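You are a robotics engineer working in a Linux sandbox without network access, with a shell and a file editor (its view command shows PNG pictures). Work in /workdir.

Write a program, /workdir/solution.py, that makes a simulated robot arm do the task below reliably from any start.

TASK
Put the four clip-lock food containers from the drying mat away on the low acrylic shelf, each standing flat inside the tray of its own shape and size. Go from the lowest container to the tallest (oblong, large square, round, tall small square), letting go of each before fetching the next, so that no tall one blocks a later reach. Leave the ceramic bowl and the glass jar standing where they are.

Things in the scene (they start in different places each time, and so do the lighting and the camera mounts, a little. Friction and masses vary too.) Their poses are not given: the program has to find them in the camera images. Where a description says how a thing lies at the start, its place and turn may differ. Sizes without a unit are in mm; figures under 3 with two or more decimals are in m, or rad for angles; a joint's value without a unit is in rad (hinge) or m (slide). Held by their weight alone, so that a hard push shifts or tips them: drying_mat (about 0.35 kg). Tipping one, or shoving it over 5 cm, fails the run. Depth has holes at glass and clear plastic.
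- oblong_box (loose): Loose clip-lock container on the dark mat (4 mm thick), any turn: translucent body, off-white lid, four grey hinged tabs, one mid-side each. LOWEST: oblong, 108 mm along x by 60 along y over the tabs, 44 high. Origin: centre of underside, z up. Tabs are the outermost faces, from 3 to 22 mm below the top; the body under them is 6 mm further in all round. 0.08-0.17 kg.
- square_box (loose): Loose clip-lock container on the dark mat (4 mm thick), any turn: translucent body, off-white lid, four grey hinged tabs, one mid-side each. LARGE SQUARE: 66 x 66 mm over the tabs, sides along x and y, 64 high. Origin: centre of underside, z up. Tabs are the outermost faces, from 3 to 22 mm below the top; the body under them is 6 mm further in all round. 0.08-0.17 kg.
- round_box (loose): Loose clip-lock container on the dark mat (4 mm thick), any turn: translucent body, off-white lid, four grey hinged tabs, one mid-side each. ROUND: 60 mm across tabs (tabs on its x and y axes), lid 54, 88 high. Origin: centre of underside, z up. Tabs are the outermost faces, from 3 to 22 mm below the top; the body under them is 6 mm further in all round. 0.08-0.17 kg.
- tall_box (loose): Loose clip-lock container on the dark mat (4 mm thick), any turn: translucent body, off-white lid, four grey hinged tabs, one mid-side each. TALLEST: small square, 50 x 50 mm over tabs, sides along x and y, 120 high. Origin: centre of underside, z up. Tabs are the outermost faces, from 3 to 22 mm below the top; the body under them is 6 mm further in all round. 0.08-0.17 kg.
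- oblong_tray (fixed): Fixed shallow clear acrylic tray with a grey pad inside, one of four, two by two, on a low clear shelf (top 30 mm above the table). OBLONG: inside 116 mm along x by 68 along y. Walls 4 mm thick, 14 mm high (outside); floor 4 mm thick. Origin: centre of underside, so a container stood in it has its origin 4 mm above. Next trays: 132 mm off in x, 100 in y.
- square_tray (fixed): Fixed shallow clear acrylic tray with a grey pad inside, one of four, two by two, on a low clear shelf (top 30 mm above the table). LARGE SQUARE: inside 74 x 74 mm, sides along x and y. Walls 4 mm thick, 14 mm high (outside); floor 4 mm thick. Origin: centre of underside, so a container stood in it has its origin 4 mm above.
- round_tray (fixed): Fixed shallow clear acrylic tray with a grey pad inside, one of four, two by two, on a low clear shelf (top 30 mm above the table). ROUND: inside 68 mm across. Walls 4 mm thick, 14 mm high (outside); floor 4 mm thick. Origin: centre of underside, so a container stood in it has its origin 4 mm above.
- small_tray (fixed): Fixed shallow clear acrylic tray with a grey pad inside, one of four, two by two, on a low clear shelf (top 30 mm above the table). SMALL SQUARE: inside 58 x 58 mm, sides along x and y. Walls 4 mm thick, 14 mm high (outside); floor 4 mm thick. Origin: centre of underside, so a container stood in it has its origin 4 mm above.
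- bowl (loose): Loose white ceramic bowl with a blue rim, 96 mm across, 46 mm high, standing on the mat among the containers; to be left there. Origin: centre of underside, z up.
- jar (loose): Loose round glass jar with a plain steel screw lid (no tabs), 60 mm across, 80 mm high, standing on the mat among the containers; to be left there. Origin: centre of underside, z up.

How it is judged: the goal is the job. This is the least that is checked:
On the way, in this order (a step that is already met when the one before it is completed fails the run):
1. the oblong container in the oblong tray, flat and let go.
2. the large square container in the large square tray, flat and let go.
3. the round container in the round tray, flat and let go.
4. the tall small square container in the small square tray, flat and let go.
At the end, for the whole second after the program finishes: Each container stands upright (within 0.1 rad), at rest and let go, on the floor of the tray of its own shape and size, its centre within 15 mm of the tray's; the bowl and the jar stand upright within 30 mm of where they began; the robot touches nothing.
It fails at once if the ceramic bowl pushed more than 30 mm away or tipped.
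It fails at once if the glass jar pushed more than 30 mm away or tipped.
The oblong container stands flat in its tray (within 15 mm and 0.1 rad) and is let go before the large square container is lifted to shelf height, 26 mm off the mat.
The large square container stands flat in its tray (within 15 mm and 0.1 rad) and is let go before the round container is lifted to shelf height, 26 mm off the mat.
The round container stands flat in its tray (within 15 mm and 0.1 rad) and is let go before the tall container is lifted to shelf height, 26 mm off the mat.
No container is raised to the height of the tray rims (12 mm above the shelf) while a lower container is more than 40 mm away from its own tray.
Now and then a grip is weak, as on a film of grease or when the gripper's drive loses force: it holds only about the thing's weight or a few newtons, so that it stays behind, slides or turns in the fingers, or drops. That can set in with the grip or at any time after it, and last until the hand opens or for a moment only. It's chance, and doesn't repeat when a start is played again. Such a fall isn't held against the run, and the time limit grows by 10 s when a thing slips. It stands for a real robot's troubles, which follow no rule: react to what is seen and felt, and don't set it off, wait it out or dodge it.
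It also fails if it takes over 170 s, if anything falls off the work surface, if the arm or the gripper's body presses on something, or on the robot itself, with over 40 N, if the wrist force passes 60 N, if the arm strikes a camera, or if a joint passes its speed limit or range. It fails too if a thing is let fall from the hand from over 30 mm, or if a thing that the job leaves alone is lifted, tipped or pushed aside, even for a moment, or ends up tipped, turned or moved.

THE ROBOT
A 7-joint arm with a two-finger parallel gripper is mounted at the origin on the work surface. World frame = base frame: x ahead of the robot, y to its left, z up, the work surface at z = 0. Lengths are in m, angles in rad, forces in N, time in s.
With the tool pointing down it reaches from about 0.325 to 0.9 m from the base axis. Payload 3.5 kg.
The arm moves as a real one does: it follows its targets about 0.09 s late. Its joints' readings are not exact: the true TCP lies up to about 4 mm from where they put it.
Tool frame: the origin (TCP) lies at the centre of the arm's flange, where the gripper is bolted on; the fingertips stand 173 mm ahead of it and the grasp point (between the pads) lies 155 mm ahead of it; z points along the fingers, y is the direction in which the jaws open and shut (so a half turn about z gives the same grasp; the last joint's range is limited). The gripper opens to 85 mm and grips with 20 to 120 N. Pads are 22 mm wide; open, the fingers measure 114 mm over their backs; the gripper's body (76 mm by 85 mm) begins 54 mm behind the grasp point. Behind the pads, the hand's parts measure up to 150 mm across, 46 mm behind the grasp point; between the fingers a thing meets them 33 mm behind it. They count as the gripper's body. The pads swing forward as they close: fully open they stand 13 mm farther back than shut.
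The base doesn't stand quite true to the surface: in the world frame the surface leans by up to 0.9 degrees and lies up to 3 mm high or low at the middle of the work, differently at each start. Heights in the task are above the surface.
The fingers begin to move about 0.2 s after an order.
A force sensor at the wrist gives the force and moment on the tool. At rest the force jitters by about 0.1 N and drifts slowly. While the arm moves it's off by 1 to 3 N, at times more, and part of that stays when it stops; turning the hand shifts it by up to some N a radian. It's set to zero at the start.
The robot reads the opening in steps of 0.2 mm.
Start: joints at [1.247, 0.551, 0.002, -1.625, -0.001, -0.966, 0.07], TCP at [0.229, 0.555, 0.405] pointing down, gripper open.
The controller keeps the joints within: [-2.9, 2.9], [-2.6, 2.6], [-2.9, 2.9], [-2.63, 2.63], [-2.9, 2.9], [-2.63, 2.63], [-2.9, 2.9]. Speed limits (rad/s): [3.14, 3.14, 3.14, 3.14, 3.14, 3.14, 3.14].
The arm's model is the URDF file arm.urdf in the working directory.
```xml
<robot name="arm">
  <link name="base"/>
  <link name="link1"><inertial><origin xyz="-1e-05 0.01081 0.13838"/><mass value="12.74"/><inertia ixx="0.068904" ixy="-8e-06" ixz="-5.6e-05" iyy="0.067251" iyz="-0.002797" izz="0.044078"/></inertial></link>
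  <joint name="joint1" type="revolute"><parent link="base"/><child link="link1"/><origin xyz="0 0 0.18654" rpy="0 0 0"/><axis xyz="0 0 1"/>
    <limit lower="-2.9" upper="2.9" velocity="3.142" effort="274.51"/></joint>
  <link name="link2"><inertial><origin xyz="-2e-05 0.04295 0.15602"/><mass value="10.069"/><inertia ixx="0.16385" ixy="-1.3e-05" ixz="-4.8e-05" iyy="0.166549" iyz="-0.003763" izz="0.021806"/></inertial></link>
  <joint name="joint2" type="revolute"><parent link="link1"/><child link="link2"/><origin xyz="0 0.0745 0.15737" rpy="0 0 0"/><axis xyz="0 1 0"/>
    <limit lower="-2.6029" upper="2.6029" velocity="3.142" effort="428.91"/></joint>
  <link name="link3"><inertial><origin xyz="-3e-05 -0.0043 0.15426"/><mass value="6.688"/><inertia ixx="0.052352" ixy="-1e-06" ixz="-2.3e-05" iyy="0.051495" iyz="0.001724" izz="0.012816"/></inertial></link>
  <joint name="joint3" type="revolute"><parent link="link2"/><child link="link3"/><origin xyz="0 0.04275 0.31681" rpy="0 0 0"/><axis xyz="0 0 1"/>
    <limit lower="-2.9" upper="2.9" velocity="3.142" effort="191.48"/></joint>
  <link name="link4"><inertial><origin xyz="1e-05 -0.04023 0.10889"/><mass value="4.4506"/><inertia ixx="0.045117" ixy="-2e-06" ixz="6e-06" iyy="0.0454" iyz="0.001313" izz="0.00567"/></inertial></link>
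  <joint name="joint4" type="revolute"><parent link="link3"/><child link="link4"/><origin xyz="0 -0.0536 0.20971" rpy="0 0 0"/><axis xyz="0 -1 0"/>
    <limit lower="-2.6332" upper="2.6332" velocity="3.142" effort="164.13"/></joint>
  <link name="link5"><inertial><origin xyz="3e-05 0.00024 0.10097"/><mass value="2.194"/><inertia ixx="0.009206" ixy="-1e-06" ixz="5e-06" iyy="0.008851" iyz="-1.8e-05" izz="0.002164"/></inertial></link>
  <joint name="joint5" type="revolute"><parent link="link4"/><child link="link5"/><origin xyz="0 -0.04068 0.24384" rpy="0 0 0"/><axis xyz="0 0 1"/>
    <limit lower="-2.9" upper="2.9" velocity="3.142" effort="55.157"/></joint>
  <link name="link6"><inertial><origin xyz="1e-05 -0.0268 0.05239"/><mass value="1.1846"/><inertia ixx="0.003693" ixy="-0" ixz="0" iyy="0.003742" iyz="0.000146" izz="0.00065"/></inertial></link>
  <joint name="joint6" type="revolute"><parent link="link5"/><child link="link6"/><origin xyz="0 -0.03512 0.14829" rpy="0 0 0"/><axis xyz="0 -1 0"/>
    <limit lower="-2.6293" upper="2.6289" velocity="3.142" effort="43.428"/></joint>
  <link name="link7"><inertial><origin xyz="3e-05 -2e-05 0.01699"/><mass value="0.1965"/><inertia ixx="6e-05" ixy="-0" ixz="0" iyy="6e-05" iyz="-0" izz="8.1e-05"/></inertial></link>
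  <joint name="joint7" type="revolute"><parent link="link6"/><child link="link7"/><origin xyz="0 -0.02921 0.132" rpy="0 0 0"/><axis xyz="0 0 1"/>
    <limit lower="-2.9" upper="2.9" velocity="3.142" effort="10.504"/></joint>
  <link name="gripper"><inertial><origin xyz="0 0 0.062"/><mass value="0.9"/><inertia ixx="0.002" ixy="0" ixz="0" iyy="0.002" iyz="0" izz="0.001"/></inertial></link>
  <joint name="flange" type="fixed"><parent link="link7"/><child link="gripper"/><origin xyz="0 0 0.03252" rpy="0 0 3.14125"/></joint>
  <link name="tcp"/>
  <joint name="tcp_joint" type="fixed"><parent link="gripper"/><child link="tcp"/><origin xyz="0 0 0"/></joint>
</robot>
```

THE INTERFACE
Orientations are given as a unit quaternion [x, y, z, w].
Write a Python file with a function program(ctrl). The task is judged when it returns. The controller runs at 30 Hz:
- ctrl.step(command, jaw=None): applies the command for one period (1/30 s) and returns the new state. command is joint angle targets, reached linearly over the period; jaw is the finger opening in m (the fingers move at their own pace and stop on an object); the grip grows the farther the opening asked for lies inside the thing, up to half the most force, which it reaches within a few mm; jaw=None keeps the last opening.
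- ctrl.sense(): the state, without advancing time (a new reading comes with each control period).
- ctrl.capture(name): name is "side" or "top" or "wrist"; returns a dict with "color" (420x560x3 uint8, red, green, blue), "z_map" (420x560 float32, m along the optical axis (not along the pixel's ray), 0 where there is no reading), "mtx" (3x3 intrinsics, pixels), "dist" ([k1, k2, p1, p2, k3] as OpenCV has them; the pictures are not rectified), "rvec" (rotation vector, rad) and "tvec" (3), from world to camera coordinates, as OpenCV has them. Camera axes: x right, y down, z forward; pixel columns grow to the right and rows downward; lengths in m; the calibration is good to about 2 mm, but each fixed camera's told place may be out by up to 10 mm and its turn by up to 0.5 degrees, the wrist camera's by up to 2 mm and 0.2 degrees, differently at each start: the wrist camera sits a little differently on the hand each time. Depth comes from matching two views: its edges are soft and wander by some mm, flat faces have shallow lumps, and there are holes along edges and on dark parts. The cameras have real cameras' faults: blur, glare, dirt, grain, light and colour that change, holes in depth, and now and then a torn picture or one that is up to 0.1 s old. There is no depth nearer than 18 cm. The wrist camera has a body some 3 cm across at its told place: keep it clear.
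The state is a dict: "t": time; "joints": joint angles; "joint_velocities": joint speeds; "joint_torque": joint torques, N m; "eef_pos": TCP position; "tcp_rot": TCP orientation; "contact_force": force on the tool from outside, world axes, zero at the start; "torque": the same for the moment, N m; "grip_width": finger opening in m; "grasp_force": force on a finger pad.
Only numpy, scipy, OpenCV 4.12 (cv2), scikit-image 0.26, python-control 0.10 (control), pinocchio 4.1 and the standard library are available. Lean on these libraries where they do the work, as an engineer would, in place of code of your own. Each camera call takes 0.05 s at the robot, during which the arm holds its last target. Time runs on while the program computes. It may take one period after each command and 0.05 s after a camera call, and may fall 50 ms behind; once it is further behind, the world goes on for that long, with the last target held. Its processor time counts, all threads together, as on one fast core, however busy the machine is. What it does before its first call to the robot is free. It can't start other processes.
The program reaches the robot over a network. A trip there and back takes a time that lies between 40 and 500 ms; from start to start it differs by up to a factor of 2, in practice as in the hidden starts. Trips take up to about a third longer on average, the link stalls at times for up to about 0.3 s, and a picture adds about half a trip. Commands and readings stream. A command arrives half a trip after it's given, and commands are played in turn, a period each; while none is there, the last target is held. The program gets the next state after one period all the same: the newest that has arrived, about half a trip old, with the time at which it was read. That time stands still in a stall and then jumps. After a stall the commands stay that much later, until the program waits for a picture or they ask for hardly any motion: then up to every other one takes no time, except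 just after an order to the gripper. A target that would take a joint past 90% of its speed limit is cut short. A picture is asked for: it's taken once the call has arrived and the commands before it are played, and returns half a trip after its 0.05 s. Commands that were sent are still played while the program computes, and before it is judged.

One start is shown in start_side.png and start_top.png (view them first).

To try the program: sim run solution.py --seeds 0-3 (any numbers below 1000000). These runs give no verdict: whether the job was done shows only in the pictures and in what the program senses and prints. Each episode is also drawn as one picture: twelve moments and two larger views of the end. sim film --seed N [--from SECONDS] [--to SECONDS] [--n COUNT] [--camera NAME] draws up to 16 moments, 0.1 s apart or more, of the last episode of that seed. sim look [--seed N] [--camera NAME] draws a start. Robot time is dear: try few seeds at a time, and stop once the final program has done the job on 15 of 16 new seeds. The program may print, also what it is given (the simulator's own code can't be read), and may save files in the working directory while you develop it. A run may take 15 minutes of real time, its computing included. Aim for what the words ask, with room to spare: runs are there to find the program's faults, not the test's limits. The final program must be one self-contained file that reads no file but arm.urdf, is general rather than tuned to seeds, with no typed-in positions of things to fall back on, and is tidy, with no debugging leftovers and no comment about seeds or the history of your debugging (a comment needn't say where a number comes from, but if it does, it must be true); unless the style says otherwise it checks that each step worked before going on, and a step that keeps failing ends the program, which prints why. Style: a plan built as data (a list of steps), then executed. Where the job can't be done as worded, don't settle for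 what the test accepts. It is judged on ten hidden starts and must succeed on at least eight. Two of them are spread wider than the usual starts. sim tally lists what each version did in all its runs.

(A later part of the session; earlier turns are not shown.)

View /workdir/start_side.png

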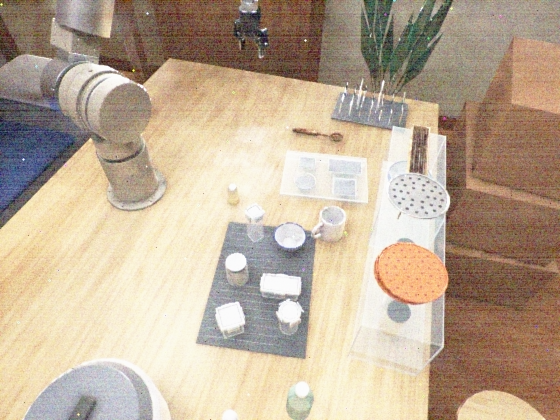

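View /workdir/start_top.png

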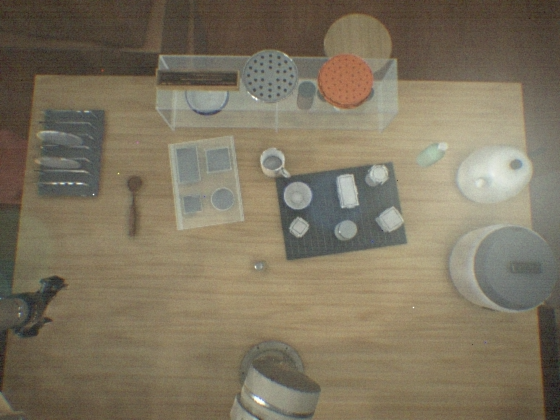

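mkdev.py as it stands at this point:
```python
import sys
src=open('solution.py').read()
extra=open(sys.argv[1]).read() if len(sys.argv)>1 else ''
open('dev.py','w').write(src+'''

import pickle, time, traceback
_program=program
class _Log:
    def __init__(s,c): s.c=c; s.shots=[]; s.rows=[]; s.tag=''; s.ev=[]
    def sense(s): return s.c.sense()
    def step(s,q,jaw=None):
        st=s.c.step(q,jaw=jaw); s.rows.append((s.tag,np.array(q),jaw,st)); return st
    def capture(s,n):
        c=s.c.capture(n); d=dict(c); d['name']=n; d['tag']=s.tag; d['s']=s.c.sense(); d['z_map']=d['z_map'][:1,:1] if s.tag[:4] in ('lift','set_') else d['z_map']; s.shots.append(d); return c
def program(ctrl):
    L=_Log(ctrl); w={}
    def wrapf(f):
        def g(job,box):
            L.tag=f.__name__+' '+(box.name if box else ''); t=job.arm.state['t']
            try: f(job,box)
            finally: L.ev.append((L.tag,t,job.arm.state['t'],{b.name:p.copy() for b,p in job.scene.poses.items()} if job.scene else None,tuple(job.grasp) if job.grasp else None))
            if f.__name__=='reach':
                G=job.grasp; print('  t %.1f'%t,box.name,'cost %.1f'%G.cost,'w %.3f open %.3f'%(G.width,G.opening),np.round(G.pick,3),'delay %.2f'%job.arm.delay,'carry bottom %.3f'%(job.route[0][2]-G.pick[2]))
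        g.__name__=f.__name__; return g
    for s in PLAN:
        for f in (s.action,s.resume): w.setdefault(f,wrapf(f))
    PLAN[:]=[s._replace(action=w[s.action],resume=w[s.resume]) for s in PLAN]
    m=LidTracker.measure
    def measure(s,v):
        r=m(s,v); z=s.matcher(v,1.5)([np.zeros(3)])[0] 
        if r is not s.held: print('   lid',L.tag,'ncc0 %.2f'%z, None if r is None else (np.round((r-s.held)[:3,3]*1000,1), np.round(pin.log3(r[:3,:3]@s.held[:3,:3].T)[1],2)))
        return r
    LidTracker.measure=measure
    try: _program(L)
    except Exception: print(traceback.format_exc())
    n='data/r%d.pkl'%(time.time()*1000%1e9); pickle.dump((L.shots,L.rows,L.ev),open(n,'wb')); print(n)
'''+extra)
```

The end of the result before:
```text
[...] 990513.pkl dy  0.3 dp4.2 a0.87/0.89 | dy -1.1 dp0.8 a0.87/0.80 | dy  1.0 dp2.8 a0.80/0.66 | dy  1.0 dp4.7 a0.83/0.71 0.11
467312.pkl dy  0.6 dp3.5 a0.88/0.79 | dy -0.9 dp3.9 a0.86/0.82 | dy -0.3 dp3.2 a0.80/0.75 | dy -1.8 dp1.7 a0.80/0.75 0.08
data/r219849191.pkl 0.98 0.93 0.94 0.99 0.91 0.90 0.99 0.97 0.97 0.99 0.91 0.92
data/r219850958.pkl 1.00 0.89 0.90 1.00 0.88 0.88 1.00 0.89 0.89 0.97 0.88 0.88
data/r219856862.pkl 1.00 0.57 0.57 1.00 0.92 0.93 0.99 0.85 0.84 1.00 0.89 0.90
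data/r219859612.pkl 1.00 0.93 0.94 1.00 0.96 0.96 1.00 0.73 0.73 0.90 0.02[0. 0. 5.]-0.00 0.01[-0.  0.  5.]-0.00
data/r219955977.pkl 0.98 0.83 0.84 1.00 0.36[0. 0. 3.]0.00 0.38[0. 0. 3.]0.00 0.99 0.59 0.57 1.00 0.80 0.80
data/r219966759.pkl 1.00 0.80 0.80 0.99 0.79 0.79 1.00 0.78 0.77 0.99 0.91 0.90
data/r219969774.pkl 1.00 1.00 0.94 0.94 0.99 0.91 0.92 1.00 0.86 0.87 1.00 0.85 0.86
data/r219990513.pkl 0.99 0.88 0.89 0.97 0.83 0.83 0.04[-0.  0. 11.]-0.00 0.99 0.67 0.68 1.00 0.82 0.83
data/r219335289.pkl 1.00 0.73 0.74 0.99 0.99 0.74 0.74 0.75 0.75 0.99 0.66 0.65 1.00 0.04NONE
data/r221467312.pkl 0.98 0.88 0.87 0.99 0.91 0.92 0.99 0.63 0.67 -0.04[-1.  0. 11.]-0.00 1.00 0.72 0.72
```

```bash
cd /workdir; python -m pyflakes solution.py 2>&1 | head -5; md5sum solution.py; sim run solution.py --seeds 200-203 | grep -v printed | sed 's/peaks (forces.*limit)/peaks/' | tee f1.txt
```

```text
solution.py:18:1: 'scipy.spatial.transform.Rotation' imported but unused
9809dccedfcbf8e71476d1dec50b895a  solution.py
seed 200: ran (92.27 s, 3.33 s of it while the program computed)
  peaks: {'wrist_N': 12.4, 'joint_speed': 0.47}
    The oblong container is in its tray: 1.1 mm off centre, -1.2 mm high, leaning 0.002 rad.
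    The large square container is in its tray: 1.6 mm off centre, -1.5 mm high, leaning 0.004 rad.
    The round container is in its tray: 0.7 mm off centre, -0.3 mm high, leaning 0.002 rad.
    The tall container is in its tray: 0.7 mm off centre, -0.4 mm high, leaning 0.007 rad.
    All four containers are in their trays.
seed 201: ran (84.62 s, 2.7 s of it while the program computed)
  peaks: {'wrist_N': 12.42, 'joint_speed': 0.49}
    The oblong container is in its tray: 1.2 mm off centre, -1.1 mm high, leaning 0.003 rad.
    The large square container is in its tray: 1.6 mm off centre, -0.7 mm high, leaning 0.002 rad.
    The round container is in its tray: 0.5 mm off centre, -0.4 mm high, leaning 0.006 rad.
    The tall container is in its tray: 0.9 mm off centre, -1.0 mm high, leaning 0.003 rad.
    All four containers are in their trays.
seed 202: ran (86.58 s, 2.99 s of it while the program computed)
  peaks: {'wrist_N': 12.7, 'joint_speed': 0.47}
    The oblong container is in its tray: 1.7 mm off centre, -1.5 mm high, leaning 0.001 rad.
    The large square container is in its tray: 1.4 mm off centre, -0.7 mm high, leaning 0.003 rad.
    The round container is in its tray: 1.4 mm off centre, -1.1 mm high, leaning 0.005 rad.
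    The tall container is in its tray: 1.7 mm off centre, -0.1 mm high, leaning 0.005 rad.
    All four containers are in their trays.
seed 203: ran (99.21 s, 3.43 s of it while the program computed)
  peaks: {'wrist_N': 14.69, 'joint_speed': 0.47}
    The oblong container is in its tray: 1.1 mm off centre, -1.0 mm high, leaning 0.002 rad.
    The large square container is in its tray: 0.8 mm off centre, -1.5 mm high, leaning 0.001 rad.
    At 49.5 s, lift (round) failed: it slides between the fingers.
    The round container is in its tray: 1.9 mm off centre, -0.6 mm high, leaning 0.001 rad.
    The tall container is in its tray: 1.8 mm off centre, -1.3 mm high, leaning 0.002 rad.
    All four containers are in their trays.
seed 200 drawn, picture: /workdir/pics/film_62_200.png
seed 201 drawn, picture: /workdir/pics/film_62_201.png
seed 202 drawn, picture: /workdir/pics/film_62_202.png
seed 203 drawn, picture: /workdir/pics/film_62_203.png
4 run
```

```bash
cd /workdir; sed -i '/^from scipy.spatial.transform import Rotation/d' solution.py; python -m pyflakes solution.py; sim run solution.py --seeds 204-215 | grep -v printed | sed 's/peaks (forces.*limit)/peaks/' > f2.txt; grep -v -e "is in its tray" -e drawn f2.txt; cat f1.txt f2.txt | grep -o "[0-9.]* mm off" | sort -n | tail -2; cat f1.txt f2.txt | grep -o "leaning [0-9.]*" | sort | tail -1; python mkdev.py i1.py; sed -i "s/pickle.dump((L.shots,L.rows,L.ev),open(n,'wb'));//" dev.py; sim run dev.py --seeds 2 | grep -v fit
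python - <<'E'
import cv2,numpy as np,glob
ims=[]
for s in range(200,216):
    a=cv2.imread(glob.glob(f'pics/film_*_{s}.png')[0]); t=np.hstack([cv2.resize(a[675:,:600],(256,192)),cv2.resize(a[675+70:675+330,720:1100],(280,192))]); cv2.putText(t,str(s),(4,20),0,.7,(0,255,255),2); ims.append(t)
cv2.imwrite('m.png',np.vstack([np.hstack(ims[i:i+4]) for i in range(0,16,4)]))
E
```

View /workdir/m.png

```text
seed 204: ran (88.32 s, 4.01 s of it while the program computed)
  peaks: {'wrist_N': 16.77, 'joint_speed': 0.53}
    All four containers are in their trays.
seed 205: ran (99.77 s, 3.34 s of it while the program computed)
  peaks: {'wrist_N': 15.41, 'joint_speed': 0.51}
    At 12.8 s, lift (oblong) failed: it slides between the fingers.
    All four containers are in their trays.
seed 206: ran (88.48 s, 3.36 s of it while the program computed)
  peaks: {'wrist_N': 15.91, 'joint_speed': 0.54}
    All four containers are in their trays.
seed 207: ran (85.48 s, 3.51 s of it while the program computed)
  peaks: {'wrist_N': 11.7, 'joint_speed': 0.6}
    All four containers are in their trays.
seed 208: ran (87.09 s, 3.65 s of it while the program computed)
  peaks: {'wrist_N': 12.43, 'joint_speed': 0.53}
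    All four containers are in their trays.
seed 209: ran (90.52 s, 3.01 s of it while the program computed)
  peaks: {'wrist_N': 11.14, 'joint_speed': 0.6}
    All four containers are in their trays.
seed 210: ran (89.88 s, 2.58 s of it while the program computed)
  peaks: {'wrist_N': 15.28, 'joint_speed': 0.54}
    All four containers are in their trays.
seed 211: ran (85.33 s, 3.49 s of it while the program computed)
  peaks: {'wrist_N': 14.71, 'joint_speed': 0.5}
    All four containers are in their trays.
seed 212: ran (84.65 s, 3.1 s of it while the program computed)
  peaks: {'wrist_N': 16.35, 'joint_speed': 0.6}
    All four containers are in their trays.
seed 213: ran (95.44 s, 3.39 s of it while the program computed)
  peaks: {'wrist_N': 12.45, 'joint_speed': 0.52}
    All four containers are in their trays.
seed 214: ran (91.11 s, 2.95 s of it while the program computed)
  peaks: {'wrist_N': 17.83, 'joint_speed': 0.6}
    All four containers are in their trays.
seed 215: ran (106.23 s, 4.09 s of it while the program computed)
  peaks: {'wrist_N': 12.47, 'joint_speed': 0.45}
    At 54.2 s, lift (round) failed: it slides between the fingers.
    All four containers are in their trays.
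12 run
2.8 mm off
3.5 mm off
leaning 0.009
seed 2: ran (43.66 s, 2.52 s of it while the program computed)
  peaks (forces smoothed over 0.04 s; joint_speed as a share of its limit): {'wrist_N': 7.6, 'joint_speed': 0.6}
  printed:
      t 6.8 oblong cost 16.7 w 0.060 open 0.078 [ 0.52  -0.142  0.03   0.     0.     0.125] delay 0.29 carry bottom 0.070
       lid lift oblong ncc0 0.01 (array([-0.3,  0. , 10.9]), np.float64(0.0))
    At 12.2 s, lift (oblong) failed: it slides between the fingers.
      t 19.5 oblong cost 16.7 w 0.060 open 0.078 [ 0.519 -0.141  0.029  0.     0.     0.126] delay 0.28 carry bottom 0.070
    At 27.3 s, carry (oblong) failed: it slipped out of the hand.
    At 33.6 s, prepare (oblong) failed: there is no room for the hand to grip it.
    At 37.1 s, prepare (oblong) failed: there is no room for the hand to grip it.
    At 39.5 s, prepare (oblong) failed: there is no room for the hand to grip it.
    At 41.2 s, prepare (oblong) failed: there is no room for the hand to grip it.
    Giving up: prepare (oblong) failed 4 times, last because there is no room for the hand to grip it.
    data/r222118096.pkl
seed 2 drawn, picture: /workdir/pics/film_75_2.png
1 run
```

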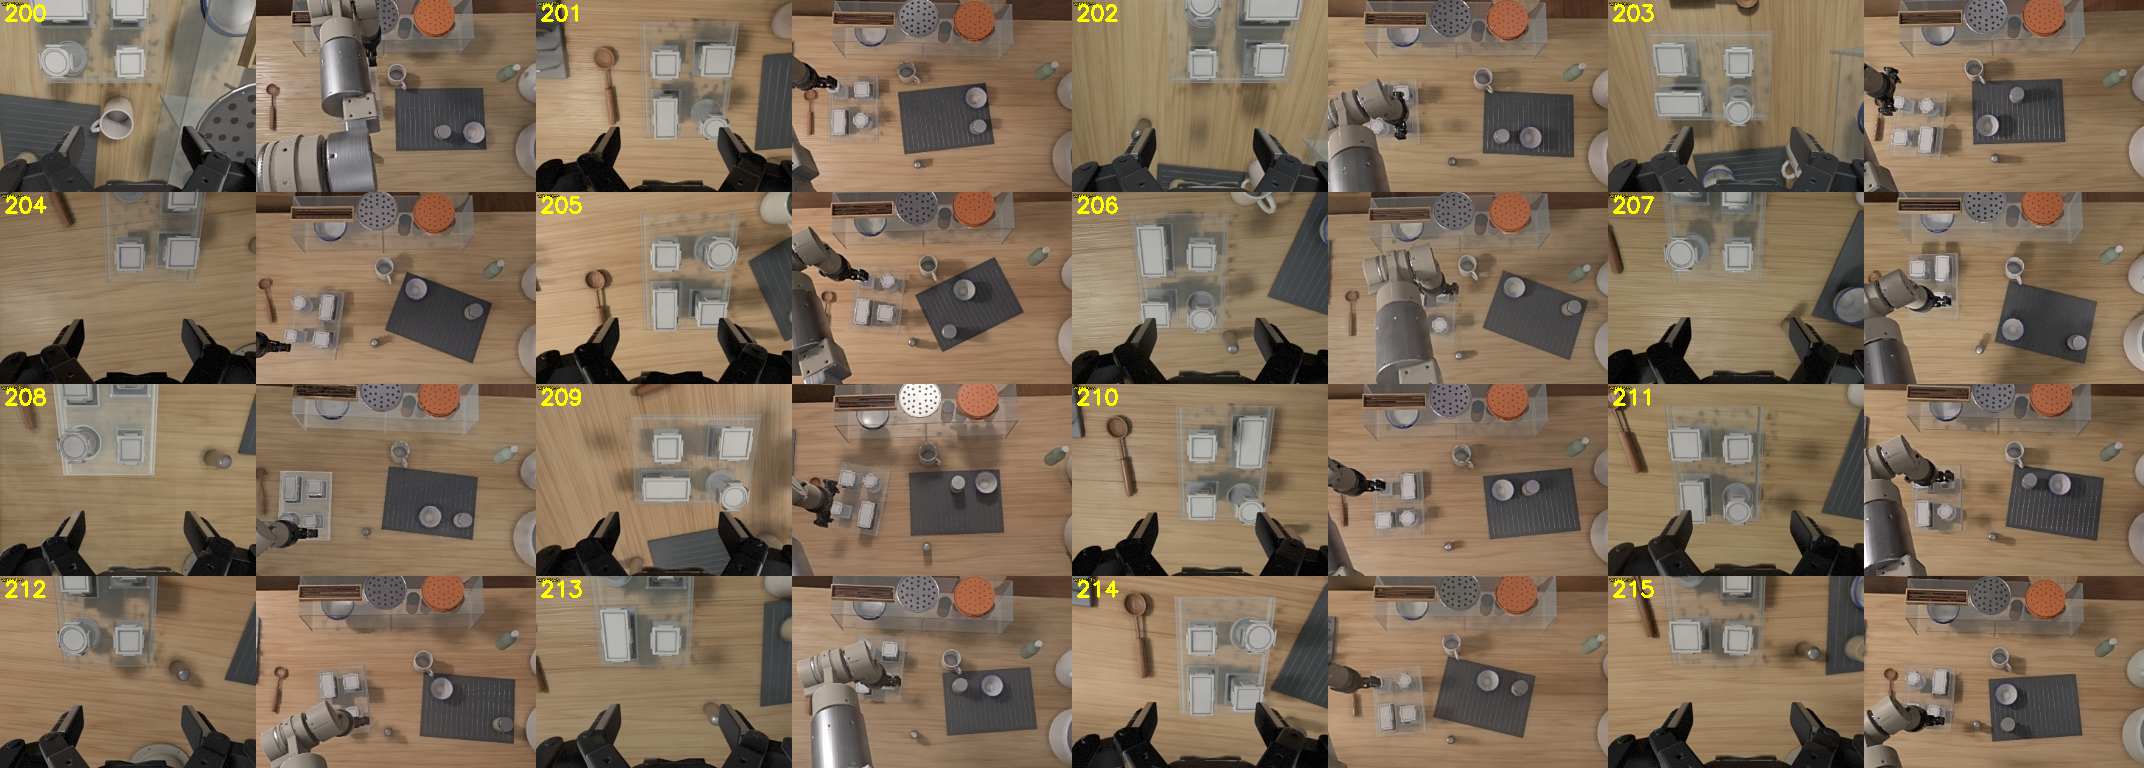

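View /workdir/pics/film_75_2.png

```bash
cd /workdir; sim tally solution.py | tail -15
```

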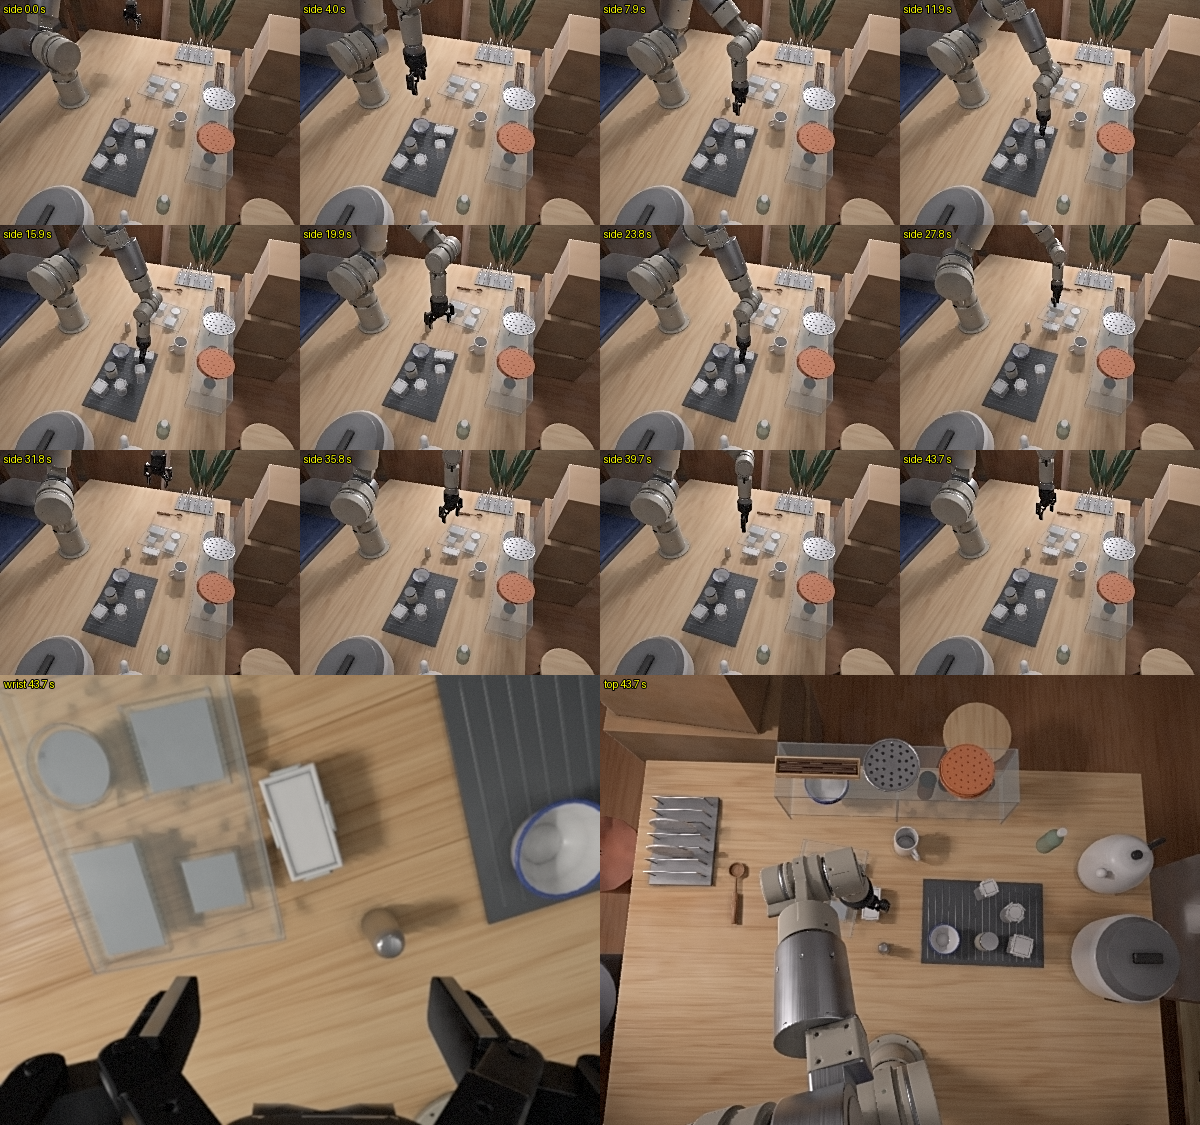

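```text
versions 1-3: 8 runs
version 4, dev.py: 20 runs, on seeds 10-29; peak wrist force 2 N, highest fall 0 mm, largest shift of a thing to be left alone 0 mm
version 5, dev.py: 1 runs, on seeds 5; peak wrist force 12 N, highest fall 79 mm, largest shift of a thing to be left alone 18 mm
version 6, dev.py: 1 runs, on seeds 3; peak wrist force 12 N, highest fall 1 mm, largest shift of a thing to be left alone 0 mm
version 7, dev.py: 1 runs, on seeds 2; peak wrist force 12 N, highest fall 18 mm, largest shift of a thing to be left alone 1 mm
version 8, dev.py: 8 runs, on seeds 30-37; peak wrist force 17 N, highest fall 0 mm, largest shift of a thing to be left alone 0 mm
version 9, dev.py: 1 runs, on seeds 2; peak wrist force 15 N, highest fall 17 mm, largest shift of a thing to be left alone 2 mm
version 10, dev.py: 1 runs, on seeds 3; peak wrist force 14 N, highest fall 13 mm, largest shift of a thing to be left alone 0 mm
version 11, solution.py: 16 runs, on seeds 100-115; peak wrist force 17 N, highest fall 6 mm, largest shift of a thing to be left alone 5 mm
version 12, dev.py: 1 runs, on seeds 113; peak wrist force 14 N, highest fall 0 mm, largest shift of a thing to be left alone 0 mm
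version 13, solution.py: 4 runs, on seeds 200-203; peak wrist force 15 N, highest fall 0 mm, largest shift of a thing to be left alone 0 mm
version 14, solution.py as it stands: 12 runs, on seeds 204-215; peak wrist force 18 N, highest fall 0 mm, largest shift of a thing to be left alone 0 mm
version 15, dev.py: 1 runs, on seeds 2; peak wrist force 8 N, highest fall 38 mm, largest shift of a thing to be left alone 0 mm
```

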